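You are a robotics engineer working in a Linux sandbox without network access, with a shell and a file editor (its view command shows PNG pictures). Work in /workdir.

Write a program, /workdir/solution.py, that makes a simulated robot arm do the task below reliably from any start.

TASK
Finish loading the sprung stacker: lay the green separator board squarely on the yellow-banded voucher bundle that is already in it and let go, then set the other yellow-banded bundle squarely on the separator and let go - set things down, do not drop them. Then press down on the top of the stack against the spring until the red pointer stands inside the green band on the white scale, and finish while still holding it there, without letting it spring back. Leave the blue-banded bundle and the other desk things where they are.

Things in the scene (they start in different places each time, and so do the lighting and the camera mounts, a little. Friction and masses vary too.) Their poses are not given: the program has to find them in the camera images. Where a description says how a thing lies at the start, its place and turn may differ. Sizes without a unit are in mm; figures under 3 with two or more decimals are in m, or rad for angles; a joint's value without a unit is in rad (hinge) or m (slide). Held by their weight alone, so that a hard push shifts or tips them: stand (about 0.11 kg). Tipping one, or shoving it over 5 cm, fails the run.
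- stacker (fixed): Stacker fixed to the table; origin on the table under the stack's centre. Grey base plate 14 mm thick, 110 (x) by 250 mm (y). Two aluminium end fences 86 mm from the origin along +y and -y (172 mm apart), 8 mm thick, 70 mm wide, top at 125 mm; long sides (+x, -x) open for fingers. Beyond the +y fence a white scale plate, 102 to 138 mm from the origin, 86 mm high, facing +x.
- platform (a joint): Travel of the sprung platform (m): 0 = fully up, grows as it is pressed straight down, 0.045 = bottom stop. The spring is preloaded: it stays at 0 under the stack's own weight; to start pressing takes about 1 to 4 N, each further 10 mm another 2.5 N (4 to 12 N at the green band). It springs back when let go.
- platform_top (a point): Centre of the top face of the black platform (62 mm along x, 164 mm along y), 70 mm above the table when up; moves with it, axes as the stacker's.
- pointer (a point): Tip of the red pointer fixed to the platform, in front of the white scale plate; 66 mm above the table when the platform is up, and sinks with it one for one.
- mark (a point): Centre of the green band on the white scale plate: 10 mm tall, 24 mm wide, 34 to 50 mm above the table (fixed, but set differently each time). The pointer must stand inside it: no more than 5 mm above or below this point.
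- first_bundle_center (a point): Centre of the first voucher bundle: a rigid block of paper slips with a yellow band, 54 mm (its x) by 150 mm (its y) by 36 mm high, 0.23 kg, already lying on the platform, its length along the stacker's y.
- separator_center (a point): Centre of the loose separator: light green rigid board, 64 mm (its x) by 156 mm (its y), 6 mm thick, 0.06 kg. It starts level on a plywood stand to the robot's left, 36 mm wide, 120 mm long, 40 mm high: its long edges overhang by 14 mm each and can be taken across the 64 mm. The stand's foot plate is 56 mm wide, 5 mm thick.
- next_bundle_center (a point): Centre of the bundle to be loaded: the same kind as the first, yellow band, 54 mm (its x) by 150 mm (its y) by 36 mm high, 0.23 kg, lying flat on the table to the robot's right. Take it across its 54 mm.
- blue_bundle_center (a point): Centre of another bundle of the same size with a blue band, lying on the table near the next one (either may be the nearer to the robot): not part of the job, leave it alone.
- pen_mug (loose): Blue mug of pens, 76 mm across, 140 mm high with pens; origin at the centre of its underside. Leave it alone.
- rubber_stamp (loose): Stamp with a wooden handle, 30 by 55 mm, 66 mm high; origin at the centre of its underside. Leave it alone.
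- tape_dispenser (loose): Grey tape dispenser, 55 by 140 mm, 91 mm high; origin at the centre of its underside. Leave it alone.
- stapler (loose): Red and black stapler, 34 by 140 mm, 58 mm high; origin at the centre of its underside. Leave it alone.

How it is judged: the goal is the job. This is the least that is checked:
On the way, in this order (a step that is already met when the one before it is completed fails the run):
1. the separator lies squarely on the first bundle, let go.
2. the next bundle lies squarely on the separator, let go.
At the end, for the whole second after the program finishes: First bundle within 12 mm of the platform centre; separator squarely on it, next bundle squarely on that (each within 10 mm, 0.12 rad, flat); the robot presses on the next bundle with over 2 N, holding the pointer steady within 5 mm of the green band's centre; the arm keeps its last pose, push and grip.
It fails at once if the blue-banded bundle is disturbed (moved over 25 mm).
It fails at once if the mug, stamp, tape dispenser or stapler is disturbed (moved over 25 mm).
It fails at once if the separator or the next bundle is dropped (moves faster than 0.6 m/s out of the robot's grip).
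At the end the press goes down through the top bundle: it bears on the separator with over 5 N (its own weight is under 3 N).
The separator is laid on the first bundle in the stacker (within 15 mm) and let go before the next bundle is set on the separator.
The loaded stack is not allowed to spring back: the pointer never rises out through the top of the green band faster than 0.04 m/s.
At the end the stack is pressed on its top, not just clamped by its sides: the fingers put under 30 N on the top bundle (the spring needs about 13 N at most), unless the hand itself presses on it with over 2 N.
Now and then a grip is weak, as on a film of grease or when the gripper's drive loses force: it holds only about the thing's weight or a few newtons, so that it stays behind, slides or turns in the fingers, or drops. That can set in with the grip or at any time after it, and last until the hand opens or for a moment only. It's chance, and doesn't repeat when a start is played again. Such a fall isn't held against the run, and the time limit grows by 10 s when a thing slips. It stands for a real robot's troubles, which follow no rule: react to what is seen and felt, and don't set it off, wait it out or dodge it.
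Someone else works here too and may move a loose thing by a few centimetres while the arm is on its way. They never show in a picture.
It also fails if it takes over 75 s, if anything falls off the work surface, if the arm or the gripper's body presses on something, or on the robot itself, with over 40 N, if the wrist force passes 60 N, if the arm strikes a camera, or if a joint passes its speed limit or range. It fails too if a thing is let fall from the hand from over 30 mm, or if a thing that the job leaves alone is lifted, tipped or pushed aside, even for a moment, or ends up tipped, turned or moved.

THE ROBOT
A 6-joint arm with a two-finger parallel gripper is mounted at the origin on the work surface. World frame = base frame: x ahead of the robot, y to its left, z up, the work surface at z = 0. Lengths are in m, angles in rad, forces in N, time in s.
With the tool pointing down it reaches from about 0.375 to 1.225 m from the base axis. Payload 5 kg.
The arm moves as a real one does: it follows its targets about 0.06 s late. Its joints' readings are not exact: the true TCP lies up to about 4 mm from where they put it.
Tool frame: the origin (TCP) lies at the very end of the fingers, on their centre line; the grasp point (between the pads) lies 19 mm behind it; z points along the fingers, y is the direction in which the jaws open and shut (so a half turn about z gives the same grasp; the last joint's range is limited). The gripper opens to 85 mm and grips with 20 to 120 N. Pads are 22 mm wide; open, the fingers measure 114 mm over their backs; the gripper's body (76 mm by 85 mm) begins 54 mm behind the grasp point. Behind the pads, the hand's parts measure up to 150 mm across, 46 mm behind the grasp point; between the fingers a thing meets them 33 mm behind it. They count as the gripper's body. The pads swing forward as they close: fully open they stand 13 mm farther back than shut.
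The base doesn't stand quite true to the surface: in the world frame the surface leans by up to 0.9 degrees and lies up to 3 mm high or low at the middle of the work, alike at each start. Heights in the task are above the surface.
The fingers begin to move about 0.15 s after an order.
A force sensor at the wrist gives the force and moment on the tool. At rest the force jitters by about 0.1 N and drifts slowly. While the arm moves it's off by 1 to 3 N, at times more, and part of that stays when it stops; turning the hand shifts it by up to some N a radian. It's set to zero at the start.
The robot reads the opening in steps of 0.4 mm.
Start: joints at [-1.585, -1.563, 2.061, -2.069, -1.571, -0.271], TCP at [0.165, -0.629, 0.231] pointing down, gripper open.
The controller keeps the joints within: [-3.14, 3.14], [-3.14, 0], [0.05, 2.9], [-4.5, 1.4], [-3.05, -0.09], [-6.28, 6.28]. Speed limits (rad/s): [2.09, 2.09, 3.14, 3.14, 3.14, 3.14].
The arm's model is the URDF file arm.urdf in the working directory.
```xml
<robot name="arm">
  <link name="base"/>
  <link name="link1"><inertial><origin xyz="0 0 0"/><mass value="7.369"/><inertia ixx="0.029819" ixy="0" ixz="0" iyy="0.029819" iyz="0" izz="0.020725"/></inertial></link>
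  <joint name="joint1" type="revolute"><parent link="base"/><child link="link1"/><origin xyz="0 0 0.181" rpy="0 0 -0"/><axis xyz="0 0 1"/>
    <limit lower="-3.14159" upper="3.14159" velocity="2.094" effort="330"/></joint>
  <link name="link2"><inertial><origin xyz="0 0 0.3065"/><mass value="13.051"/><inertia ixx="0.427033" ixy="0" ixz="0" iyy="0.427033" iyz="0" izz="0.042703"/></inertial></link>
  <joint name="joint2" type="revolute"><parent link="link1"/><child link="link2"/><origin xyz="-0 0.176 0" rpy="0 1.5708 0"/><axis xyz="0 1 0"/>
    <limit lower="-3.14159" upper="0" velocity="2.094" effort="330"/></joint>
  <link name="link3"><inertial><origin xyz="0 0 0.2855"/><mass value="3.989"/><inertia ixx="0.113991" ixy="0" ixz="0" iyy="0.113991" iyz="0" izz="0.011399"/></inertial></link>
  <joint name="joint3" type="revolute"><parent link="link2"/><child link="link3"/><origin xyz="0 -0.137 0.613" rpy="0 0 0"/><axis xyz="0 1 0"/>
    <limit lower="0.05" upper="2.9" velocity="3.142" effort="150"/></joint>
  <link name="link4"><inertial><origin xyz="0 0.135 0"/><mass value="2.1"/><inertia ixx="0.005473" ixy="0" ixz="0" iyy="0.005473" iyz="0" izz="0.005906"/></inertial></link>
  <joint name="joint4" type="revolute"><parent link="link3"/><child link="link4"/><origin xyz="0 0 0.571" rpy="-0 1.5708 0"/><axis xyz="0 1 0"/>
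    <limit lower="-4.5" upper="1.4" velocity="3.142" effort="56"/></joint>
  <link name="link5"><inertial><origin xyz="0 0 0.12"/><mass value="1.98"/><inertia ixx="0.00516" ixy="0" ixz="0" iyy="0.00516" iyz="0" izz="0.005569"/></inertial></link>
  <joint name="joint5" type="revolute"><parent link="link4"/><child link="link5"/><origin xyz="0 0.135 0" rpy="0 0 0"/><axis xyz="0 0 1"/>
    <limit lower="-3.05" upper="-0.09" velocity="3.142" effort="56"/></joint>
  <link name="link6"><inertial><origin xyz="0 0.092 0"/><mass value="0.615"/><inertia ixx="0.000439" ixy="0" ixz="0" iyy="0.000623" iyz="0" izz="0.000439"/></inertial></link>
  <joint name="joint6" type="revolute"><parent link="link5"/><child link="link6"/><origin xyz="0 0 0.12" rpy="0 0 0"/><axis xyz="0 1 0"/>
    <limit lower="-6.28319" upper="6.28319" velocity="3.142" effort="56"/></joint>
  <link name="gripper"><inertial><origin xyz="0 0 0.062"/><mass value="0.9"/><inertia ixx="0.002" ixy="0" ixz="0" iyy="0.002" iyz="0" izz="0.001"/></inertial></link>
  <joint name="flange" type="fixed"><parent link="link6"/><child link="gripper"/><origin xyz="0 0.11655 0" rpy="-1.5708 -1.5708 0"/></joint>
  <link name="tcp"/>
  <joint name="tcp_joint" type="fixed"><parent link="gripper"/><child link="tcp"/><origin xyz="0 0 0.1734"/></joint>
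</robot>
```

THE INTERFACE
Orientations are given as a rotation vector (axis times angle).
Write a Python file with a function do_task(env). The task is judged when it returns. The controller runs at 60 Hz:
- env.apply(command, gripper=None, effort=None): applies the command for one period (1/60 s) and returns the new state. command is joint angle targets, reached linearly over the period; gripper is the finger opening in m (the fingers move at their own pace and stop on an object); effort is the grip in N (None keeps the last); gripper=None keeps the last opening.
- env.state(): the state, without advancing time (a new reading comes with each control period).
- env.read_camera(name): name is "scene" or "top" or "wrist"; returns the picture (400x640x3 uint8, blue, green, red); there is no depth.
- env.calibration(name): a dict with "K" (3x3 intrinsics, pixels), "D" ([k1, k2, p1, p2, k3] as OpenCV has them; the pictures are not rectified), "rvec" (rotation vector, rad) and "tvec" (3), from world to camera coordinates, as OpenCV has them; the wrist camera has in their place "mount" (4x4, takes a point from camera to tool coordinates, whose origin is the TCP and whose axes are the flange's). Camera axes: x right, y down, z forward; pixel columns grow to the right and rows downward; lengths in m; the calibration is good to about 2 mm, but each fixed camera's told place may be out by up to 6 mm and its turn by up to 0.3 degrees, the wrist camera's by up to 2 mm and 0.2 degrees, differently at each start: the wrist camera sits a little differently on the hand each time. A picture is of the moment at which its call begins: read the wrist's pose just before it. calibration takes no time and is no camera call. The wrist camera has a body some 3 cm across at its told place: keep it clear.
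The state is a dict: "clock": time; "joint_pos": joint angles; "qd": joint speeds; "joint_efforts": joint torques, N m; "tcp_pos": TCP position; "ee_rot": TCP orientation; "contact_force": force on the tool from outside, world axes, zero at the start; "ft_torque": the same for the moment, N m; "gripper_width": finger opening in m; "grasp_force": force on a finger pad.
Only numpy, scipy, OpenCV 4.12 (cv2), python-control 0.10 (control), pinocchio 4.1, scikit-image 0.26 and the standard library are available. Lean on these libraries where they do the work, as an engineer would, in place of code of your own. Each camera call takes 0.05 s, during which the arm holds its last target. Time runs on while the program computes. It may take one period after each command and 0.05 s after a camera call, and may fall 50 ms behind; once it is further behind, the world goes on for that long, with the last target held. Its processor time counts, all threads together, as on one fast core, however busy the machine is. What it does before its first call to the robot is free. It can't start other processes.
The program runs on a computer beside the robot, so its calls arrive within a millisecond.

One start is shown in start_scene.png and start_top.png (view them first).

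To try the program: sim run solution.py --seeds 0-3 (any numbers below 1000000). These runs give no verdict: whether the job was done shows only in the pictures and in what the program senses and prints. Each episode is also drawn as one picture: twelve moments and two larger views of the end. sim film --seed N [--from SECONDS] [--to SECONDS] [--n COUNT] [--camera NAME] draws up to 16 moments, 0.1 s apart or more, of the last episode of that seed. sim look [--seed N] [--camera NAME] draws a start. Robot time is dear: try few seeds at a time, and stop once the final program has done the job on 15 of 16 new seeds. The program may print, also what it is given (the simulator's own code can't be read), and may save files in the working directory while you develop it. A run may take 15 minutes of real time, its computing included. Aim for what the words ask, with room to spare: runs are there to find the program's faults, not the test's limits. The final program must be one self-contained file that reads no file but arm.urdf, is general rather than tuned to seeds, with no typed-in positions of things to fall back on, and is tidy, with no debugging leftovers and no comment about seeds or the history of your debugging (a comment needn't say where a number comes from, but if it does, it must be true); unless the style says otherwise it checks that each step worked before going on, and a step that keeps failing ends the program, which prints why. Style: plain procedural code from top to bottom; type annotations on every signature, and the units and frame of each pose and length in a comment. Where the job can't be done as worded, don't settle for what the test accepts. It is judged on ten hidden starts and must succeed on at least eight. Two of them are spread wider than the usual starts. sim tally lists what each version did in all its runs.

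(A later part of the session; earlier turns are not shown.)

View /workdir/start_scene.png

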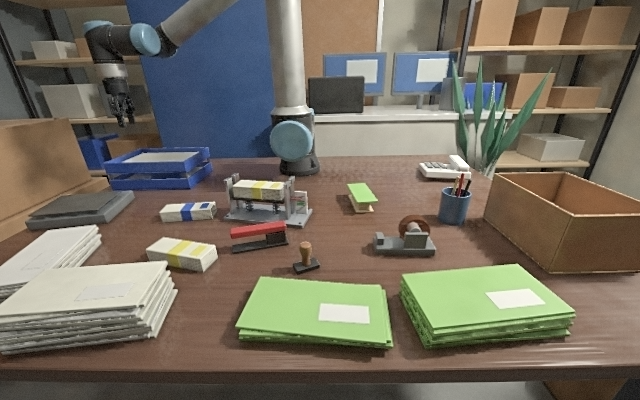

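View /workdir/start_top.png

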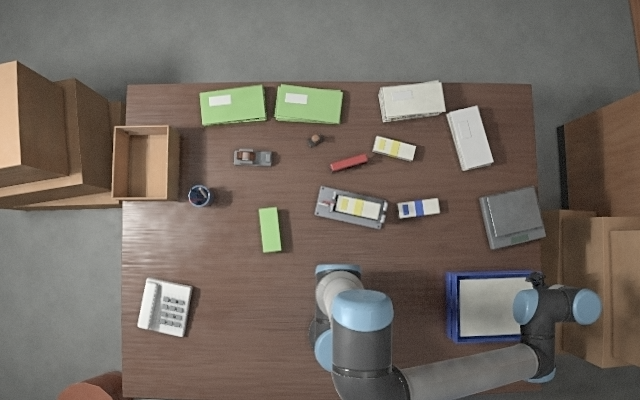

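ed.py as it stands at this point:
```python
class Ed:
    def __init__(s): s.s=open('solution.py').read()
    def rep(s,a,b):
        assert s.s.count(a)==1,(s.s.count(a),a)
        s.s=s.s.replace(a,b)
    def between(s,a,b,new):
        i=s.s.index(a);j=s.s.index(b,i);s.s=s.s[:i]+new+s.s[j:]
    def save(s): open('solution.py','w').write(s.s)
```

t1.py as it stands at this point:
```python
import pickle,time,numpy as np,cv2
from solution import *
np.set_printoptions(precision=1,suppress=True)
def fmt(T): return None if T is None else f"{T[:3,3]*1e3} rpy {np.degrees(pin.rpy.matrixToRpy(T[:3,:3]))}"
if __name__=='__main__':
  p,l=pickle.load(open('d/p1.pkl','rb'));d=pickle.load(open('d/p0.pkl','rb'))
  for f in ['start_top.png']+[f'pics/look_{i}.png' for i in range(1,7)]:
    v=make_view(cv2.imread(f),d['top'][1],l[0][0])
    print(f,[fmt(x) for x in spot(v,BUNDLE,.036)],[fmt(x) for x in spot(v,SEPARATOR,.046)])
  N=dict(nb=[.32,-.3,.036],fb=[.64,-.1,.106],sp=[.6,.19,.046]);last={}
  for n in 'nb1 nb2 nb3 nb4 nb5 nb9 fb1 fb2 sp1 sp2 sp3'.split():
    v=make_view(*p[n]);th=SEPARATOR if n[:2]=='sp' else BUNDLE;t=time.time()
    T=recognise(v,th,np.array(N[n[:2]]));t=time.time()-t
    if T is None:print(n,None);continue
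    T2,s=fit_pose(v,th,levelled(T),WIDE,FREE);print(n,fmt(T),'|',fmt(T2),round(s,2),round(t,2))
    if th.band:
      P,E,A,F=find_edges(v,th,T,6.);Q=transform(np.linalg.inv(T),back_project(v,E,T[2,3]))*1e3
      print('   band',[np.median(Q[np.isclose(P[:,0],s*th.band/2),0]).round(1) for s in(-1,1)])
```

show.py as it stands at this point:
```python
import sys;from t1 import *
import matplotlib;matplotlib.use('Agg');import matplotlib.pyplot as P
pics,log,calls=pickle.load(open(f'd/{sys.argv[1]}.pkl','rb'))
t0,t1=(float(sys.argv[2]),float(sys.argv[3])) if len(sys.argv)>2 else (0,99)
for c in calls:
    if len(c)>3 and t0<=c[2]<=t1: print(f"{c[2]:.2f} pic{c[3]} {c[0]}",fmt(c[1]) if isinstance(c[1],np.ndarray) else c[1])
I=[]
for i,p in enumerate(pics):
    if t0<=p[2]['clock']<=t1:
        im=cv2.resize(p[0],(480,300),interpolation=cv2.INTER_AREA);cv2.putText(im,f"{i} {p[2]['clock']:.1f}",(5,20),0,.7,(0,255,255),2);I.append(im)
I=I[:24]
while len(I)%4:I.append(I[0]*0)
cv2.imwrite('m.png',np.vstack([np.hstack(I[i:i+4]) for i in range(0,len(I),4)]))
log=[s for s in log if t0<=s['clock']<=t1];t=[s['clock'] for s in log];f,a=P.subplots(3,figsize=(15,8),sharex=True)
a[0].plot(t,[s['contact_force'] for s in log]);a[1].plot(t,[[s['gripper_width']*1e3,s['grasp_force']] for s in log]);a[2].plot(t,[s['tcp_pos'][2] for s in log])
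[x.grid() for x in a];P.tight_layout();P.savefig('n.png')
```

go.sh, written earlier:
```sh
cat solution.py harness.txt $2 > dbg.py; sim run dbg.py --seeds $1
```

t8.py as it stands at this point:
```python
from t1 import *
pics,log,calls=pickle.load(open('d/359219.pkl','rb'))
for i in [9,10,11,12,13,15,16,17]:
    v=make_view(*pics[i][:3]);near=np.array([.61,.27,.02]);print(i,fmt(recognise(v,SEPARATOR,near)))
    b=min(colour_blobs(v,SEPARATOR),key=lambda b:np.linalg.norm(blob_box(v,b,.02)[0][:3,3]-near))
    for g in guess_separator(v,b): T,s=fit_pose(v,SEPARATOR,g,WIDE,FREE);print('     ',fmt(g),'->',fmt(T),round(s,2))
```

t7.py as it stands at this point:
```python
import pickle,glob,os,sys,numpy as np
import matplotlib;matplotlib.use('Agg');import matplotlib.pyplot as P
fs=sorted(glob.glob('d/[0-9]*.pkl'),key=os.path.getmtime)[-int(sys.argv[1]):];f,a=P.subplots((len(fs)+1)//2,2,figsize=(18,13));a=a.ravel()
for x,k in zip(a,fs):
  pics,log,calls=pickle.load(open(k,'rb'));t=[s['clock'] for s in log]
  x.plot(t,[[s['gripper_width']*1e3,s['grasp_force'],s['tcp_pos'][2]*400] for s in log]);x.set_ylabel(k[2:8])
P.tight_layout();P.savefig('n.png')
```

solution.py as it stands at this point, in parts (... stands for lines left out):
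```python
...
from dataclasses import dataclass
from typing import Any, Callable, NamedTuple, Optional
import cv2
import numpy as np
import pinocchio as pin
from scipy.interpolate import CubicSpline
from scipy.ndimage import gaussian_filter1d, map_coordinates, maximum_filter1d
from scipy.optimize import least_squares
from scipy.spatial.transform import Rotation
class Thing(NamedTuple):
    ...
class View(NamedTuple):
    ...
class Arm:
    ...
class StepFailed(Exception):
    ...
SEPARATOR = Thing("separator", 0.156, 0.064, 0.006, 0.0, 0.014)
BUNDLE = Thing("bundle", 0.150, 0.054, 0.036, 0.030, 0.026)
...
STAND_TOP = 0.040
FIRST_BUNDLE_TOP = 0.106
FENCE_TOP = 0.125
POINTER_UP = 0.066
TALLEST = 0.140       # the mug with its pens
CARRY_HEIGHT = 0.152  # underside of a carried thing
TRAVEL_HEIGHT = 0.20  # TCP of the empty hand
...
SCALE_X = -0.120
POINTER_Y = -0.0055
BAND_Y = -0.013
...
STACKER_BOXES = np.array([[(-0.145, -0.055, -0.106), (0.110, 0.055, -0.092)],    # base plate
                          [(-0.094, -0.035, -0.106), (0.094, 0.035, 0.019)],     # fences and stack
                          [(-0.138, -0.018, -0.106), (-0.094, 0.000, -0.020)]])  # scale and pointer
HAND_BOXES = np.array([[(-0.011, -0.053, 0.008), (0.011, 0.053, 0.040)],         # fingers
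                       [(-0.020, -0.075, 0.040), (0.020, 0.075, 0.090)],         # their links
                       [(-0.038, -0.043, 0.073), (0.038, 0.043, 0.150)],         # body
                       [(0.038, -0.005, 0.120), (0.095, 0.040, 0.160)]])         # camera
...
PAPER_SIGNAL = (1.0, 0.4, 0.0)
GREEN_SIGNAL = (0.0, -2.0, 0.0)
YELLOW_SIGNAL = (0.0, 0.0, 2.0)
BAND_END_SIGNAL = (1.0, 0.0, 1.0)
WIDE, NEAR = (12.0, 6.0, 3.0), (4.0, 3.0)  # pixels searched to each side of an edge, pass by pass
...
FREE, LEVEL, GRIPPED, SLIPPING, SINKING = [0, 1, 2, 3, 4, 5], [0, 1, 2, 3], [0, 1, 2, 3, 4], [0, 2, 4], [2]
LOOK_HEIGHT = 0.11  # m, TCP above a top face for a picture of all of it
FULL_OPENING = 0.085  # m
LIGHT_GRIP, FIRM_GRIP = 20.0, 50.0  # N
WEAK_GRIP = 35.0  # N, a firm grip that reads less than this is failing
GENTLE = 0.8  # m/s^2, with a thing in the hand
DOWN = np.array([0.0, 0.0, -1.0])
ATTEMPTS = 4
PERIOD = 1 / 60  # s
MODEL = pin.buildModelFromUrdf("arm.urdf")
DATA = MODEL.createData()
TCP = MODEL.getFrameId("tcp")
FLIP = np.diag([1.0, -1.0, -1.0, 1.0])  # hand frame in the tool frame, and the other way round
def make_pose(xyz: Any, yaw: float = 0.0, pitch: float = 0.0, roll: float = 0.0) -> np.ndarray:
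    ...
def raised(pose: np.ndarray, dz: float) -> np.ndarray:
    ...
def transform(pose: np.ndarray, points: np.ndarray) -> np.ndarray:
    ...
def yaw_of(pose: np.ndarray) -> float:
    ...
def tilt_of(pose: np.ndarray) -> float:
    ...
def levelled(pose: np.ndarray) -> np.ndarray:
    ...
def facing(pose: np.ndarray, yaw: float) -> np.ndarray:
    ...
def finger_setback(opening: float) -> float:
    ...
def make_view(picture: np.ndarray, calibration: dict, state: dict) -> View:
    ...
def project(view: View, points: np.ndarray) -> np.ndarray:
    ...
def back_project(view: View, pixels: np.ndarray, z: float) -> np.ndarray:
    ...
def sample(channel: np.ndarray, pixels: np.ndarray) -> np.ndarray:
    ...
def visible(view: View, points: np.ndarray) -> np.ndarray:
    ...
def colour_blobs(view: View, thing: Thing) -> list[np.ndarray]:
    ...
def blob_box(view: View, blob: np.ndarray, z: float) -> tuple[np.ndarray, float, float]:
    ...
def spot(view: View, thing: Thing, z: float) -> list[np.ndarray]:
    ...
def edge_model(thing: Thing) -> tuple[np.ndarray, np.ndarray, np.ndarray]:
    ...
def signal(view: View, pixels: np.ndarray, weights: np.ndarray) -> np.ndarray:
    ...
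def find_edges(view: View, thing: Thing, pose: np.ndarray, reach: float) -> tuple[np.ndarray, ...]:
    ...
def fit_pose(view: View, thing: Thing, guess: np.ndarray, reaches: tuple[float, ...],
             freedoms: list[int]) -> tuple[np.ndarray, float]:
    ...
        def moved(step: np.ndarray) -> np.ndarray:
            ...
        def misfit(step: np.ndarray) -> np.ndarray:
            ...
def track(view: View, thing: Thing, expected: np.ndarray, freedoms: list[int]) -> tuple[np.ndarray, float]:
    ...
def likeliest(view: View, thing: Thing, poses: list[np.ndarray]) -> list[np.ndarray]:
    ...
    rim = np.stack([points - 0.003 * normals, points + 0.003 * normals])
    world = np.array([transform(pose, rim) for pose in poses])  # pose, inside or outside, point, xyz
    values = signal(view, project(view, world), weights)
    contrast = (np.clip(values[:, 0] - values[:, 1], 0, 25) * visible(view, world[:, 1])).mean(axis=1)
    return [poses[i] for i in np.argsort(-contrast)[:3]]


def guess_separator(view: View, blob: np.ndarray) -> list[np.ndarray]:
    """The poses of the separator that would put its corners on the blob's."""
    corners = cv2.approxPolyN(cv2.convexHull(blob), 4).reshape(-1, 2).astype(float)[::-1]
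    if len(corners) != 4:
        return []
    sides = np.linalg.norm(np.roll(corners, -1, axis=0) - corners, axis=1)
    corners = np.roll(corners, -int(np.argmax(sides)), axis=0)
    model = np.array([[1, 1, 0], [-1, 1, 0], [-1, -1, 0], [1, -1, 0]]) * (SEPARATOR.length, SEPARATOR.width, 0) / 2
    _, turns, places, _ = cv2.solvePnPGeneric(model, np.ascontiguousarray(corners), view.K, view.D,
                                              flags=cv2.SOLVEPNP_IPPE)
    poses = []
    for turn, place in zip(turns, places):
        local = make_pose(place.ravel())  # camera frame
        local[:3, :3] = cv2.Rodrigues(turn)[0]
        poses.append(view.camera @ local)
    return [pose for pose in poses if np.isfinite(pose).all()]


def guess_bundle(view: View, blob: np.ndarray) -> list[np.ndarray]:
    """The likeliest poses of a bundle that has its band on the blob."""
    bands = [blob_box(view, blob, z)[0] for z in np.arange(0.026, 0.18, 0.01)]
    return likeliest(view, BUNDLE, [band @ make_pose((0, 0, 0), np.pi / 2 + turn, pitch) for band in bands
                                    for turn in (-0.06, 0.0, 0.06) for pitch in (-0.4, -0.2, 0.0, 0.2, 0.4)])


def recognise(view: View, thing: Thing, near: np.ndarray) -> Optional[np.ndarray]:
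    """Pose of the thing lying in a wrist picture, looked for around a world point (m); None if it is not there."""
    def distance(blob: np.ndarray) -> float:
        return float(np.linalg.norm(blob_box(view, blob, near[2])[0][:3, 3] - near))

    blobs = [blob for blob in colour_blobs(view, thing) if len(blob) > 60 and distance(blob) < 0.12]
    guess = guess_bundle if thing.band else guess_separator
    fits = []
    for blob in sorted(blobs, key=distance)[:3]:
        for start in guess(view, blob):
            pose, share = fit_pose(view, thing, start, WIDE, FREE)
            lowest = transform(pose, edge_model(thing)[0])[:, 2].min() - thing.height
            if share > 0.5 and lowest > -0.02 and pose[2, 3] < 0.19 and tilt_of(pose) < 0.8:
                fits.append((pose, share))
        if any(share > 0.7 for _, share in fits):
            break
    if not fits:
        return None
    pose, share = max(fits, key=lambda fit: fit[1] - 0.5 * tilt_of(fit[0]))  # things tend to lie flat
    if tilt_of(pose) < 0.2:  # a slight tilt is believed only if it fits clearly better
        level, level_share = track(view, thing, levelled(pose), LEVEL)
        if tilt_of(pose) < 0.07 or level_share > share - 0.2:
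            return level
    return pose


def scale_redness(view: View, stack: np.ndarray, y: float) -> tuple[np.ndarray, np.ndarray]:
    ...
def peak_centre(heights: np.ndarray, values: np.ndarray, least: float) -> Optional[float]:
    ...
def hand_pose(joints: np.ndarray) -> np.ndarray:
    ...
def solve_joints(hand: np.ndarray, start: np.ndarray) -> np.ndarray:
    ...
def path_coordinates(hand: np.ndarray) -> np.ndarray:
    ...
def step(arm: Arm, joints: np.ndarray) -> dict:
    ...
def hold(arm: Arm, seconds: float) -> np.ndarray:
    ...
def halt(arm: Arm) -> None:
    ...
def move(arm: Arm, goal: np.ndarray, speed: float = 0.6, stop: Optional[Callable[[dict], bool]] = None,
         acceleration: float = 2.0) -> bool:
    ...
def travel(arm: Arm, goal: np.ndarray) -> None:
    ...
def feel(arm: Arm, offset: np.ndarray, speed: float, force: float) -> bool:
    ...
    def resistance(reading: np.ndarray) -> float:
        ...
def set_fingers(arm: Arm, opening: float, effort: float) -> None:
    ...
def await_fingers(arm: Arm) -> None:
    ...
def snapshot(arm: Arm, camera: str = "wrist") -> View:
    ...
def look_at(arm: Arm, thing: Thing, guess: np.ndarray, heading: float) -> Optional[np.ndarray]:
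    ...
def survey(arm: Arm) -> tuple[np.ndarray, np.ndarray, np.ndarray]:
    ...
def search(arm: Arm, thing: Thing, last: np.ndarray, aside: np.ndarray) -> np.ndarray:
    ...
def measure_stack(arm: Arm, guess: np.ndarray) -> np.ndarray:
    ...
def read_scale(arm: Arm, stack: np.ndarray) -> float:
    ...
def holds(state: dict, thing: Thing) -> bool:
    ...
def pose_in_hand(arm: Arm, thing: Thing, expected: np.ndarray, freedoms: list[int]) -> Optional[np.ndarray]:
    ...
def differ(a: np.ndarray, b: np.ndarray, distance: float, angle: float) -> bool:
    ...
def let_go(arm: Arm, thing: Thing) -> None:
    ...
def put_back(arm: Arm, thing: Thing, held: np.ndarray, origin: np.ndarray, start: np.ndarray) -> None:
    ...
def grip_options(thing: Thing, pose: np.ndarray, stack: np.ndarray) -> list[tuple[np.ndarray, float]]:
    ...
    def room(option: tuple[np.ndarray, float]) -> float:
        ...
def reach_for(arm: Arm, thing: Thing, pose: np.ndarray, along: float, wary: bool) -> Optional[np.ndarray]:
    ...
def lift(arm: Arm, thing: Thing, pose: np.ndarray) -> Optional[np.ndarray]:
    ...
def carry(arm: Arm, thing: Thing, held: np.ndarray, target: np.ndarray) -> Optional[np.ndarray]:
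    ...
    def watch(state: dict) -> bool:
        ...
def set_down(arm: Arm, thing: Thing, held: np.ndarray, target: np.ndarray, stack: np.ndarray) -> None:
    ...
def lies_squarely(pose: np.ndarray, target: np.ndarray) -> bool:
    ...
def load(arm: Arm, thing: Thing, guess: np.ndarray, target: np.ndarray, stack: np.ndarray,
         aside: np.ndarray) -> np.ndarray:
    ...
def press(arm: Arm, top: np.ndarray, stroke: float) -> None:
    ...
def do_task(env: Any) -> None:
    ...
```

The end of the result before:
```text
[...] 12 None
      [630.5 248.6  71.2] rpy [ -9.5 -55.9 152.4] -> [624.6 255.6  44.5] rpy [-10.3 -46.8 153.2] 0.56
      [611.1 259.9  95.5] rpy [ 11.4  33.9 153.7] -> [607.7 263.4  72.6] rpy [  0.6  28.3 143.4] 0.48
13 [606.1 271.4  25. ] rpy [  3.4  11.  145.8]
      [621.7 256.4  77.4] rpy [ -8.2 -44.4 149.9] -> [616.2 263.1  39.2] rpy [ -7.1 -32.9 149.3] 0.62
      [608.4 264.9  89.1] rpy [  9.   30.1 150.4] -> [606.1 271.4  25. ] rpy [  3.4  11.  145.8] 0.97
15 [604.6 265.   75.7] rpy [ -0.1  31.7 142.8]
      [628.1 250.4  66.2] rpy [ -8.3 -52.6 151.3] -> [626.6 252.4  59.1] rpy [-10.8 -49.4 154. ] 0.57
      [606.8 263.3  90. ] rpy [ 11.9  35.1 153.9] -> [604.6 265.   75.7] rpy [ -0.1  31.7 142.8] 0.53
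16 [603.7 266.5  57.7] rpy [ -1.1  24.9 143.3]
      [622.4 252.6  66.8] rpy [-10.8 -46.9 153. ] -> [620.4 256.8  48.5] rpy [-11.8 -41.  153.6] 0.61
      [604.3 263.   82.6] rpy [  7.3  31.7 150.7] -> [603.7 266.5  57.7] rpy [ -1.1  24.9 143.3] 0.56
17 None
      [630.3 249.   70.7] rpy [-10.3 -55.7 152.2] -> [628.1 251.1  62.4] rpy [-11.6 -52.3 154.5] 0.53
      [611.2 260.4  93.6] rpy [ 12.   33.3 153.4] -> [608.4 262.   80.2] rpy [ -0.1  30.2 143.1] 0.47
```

```bash
cd /workdir; python3 - <<'E'
from ed import *
e=Ed()
e.between("def guess_separator","def recognise",'''def poses_for(view: View, thing: Thing, blob: np.ndarray) -> list[np.ndarray]:
    """The likeliest poses of a thing whose coloured patch (the separator's top, a bundle's band) is the blob."""
    boxes = [blob_box(view, blob, z)[0] for z in np.arange(thing.height - 0.01, 0.18, 0.01)]
    quarter = np.pi / 2 if thing.band else 0.0  # a band lies across its bundle
    return likeliest(view, thing, [box @ make_pose((0, 0, 0), quarter + turn, pitch) for box in boxes
                                   for turn in (-0.06, 0.0, 0.06) for pitch in (-0.4, -0.2, 0.0, 0.2, 0.4)])


''')
e.rep("    guess = guess_bundle if thing.band else guess_separator\n","")
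e.rep("in guess(view, blob)","in poses_for(view, thing, blob)")
e.save()
E
cat > t8.py <<'E'
from t1 import *
import glob
pics,log,calls=pickle.load(open('d/359219.pkl','rb'))
for i in [9,10,11,12,13,15,16,17]:
    v=make_view(*pics[i][:3]);near=np.array([.61,.27,.02]);print(i,fmt(recognise(v,SEPARATOR,near)))
n=0;t=time.time()
for f in sorted(glob.glob('d/[0-9]*.pkl')):
  pics,log,calls=pickle.load(open(f,'rb'));k=0
  for c in calls:
    if c[0]=='load' and len(c)>3:k+=1
    if c[0]=='look_at' and len(c)>3 and c[1] is not None:
      v=make_view(*pics[c[3]][:3]);th=SEPARATOR if (k==0 and c[2]>5) else BUNDLE
      T=recognise(v,th,c[1][:3,3]);n+=1
      if T is None or differ(facing(T,yaw_of(c[1])),c[1],.002,.02): print(f,c[3],th.name,fmt(c[1]),'->',fmt(T))
print(n,(time.time()-t)/n)
E
python3 t8.py; awk 'length>120{print FILENAME": "FNR}' solution.py; python3 -m pyflakes solution.py
```

```text
9 [605.2 270.5  21.1] rpy [  2.8   9.8 145.6]
10 [605.1 272.3  17.8] rpy [  3.7   9.4 145.9]
11 [605.3 271.9  19.1] rpy [  3.4   9.8 145.8]
12 [605.6 271.8  19. ] rpy [  4.4   9.4 145.9]
13 [606.1 271.4  24.8] rpy [  3.2  10.9 145.8]
15 [605.2 272.4  17.8] rpy [  3.7   9.4 145.8]
16 [605.3 271.9  19.4] rpy [  3.2  10.  145.8]
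17 [605.5 271.8  19.2] rpy [  4.1   9.4 145.9]
d/249628.pkl 1 bundle [496.9  56.5 115.7] rpy [  -0.    -6.5 -101.9] -> [497.4  58.3 104. ] rpy [   0.     0.  -102.1]
d/249628.pkl 16 bundle [496.9  57.3 150.2] rpy [  -1.6    5.4 -101.7] -> [497.3  57.9 145.8] rpy [   0.     0.  -102.1]
d/249628.pkl 18 bundle [496.8  57.3 150.8] rpy [  -1.     5.5 -101.6] -> [497.3  57.8 145.5] rpy [   0.    0. -102.]
d/249628.pkl 21 bundle [498.9  56.9 149.9] rpy [   0.4    5.8 -102. ] -> [499.3  57.4 145.2] rpy [   0.     0.  -102.3]
d/346129.pkl 15 bundle [675.2  24.5 149.6] rpy [  -0.9    5.9 -101.1] -> [675.6  25.1 144.5] rpy [   0.     0.  -101.3]
d/346129.pkl 17 bundle [675.3  24.4 150.2] rpy [  -0.9    6.4 -101.1] -> [675.6  25.1 144.6] rpy [   0.     0.  -101.3]
d/346129.pkl 19 bundle [675.3  24.5 149.6] rpy [  -1.5    6.3 -101.1] -> [675.6  25.1 144.7] rpy [   0.     0.  -101.3]
d/346129.pkl 22 bundle [676.5  24.3 149.9] rpy [   0.6    6.3 -101.3] -> [676.7  24.9 144.6] rpy [   0.     0.  -101.5]
d/346129.pkl 25 bundle [677.1  24.5 149. ] rpy [   4.1    5.1 -101.5] -> [677.3  24.8 144.5] rpy [   0.     0.  -101.4]
d/846666.pkl 4 separator [533.9 257.1  41.6] rpy [ 0.   0.  -1.8] -> [534.4 257.3  44.7] rpy [  0.   -0.  178.3]
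d/846666.pkl 9 separator [606.9 -36.6 107.7] rpy [  0.    0.  -76.8] -> [606.8 -36.9 110.3] rpy [  0.   -0.  103.2]
99 0.08984674347771539
```

```bash
cd /workdir; (cat hook.txt; echo "_DELAY={'sep':0.45,'bun':99}") > h1.txt; sh go.sh 22 h1.txt | grep -v drawn;  (cat hook.txt; echo "_DELAY={'sep':99,'bun':0.4}") > h1.txt; sh go.sh 21 h1.txt | grep -v drawn; (cat hook.txt; echo "_DELAY={'sep':0.8,'bun':0.1}") > h1.txt; sh go.sh 24,25 h1.txt | grep -v drawn
```

```text
seed 22: ran (59.05 s, 0.9 s of it while the program computed)
  peaks (forces smoothed over 0.04 s; joint_speed as a share of its limit): {'wrist_N': 7.78, 'joint_speed': 0.63}
  printed:
    harness opens sep 12.1
    the separator slipped out of the fingers
    the bundle did not come up firmly with the hand
    holding the stack 19.5 mm down with 6.4 N
    3.3 measure_stack [602.9 111.7 103. ] [  0.    0.  -85.9]
    5.3 read_scale 0.019544894184114703
    34.9 load [603.7 111.4 108.4] [  0.    0.  -85.9]
    53.7 load [602.7 111.5 144.9] [  0.    0.  -85.8]
    scene camera: pointer sank 19.9, stands 1.9 mm above band centre
    log 359219 t 57.6
1 run
seed 21: ran (57.74 s, 1.04 s of it while the program computed)
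  peaks (forces smoothed over 0.04 s; joint_speed as a share of its limit): {'wrist_N': 14.16, 'joint_speed': 0.6}
  printed:
    the separator did not come up firmly with the hand
    harness opens bun 28.7
    the bundle slipped out of the fingers
    a finger cannot get down beside the bundle
    holding the stack 27.0 mm down with 8.9 N
    2.9 measure_stack [583.5 -22.6 104.6] [   0.     0.  -100.7]
    5.0 read_scale 0.026953817291023932
    21.4 load [583.4 -23.6 109.1] [   0.     0.  -100.6]
    51.8 load [584.4 -22.7 146.7] [   0.     0.  -101.3]
    scene camera: pointer sank 27.1, stands 0.5 mm above band centre
    log 053303 t 56.2
1 run
seed 24: ran (57.33 s, 1.41 s of it while the program computed)
  peaks (forces smoothed over 0.04 s; joint_speed as a share of its limit): {'wrist_N': 10.85, 'joint_speed': 0.58}; upsets: ['next_bundle was moved 35 mm at 24.6 s']
  printed:
    harness opens sep 12.1
    the separator slipped out of the fingers
    the bundle did not come up firmly with the hand
    harness opens bun 36.5
    the bundle slipped out of the fingers
    holding the stack 19.2 mm down with 7.2 N
    3.0 measure_stack [424.4  63.5 102.4] [  0.    0.  -89.3]
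    5.0 read_scale 0.01924092785506977
    23.8 load [425.2  62.3 106.9] [  0.    0.  -89.3]
    51.9 load [424.9  63.1 145.2] [  0.    0.  -89.4]
    scene camera: pointer sank 22.0, stands 1.3 mm above band centre
    log 450950 t 55.8
seed 25: ran (74.54 s, 1.09 s of it while the program computed)
  peaks (forces smoothed over 0.04 s; joint_speed as a share of its limit): {'wrist_N': 14.36, 'joint_speed': 0.56}
  printed:
    harness opens sep 11.8
    the separator slipped out of the fingers
    the separator is not where it was expected
    a finger cannot get down beside the separator
    the separator did not come up firmly with the hand
    harness opens bun 61.0
    the bundle slipped out of the fingers
    Stopped: harness time cap.
    2.6 measure_stack [496.3 -75.9 103.5] [  0.    0.  -92.2]
    4.6 read_scale 0.017210067381493825
    54.2 load [496.7 -76.  108.6] [  0.    0.  -92.2]
    no scene check TypeError("unsupported operand type(s) for -: 'NoneType' and 'NoneType'")
    log 180537 t 73.0
2 run
```

```bash
cd /workdir; python3 t7.py 4; cp n.png o.png; python3 show.py 180537 12 50
```

View /workdir/o.png

View /workdir/m.png

```text
12.58 pic8 carry [503.9 -36.8 157.9] rpy [  0.   -0.  -81.4]
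14.12 pic10 look_at None
16.52 pic11 search [536.8 202.3   6. ] rpy [   0.     0.  -135.7]
20.13 pic12 look_at [542.7 202.9   5. ] rpy [   0.     0.  -134.6]
24.53 pic12 feel False
26.92 pic13 feel True
28.07 pic13 reach_for None
28.62 pic14 look_at [542.7 202.7   4.4] rpy [   0.     0.  -134.6]
33.18 pic14 feel False
35.97 pic15 feel True
36.17 pic15 reach_for [541.6 203.5   2.6] rpy [   0.     0.  -134.7]
36.72 pic16 pose_in_hand [-42.2   2.2  11.1] rpy [ 0.   0.2 -0.1]
37.02 pic17 pose_in_hand [-42.2   2.2  11.1] rpy [ 0.   0.2 -0.1]
38.03 pic17 lift None
38.77 pic18 look_at [544.5 201.3   5.6] rpy [   0.     0.  -134.7]
43.30 pic18 feel False
46.08 pic19 feel True
46.28 pic19 reach_for [543.5 202.1   2.6] rpy [   0.     0.  -134.7]
46.83 pic20 pose_in_hand [-42.3   1.3  10.3] rpy [ 0.  -0.1  1.1]
47.43 pic21 pose_in_hand [-41.8   1.3   9.5] rpy [ 0.  -0.4  1.1]
48.68 pic22 pose_in_hand [-42.4   1.3   9.5] rpy [ 0.  -0.2  1.1]
48.68 pic22 lift [-42.4   1.3   9.5] rpy [ 0.  -0.2  1.1]
```

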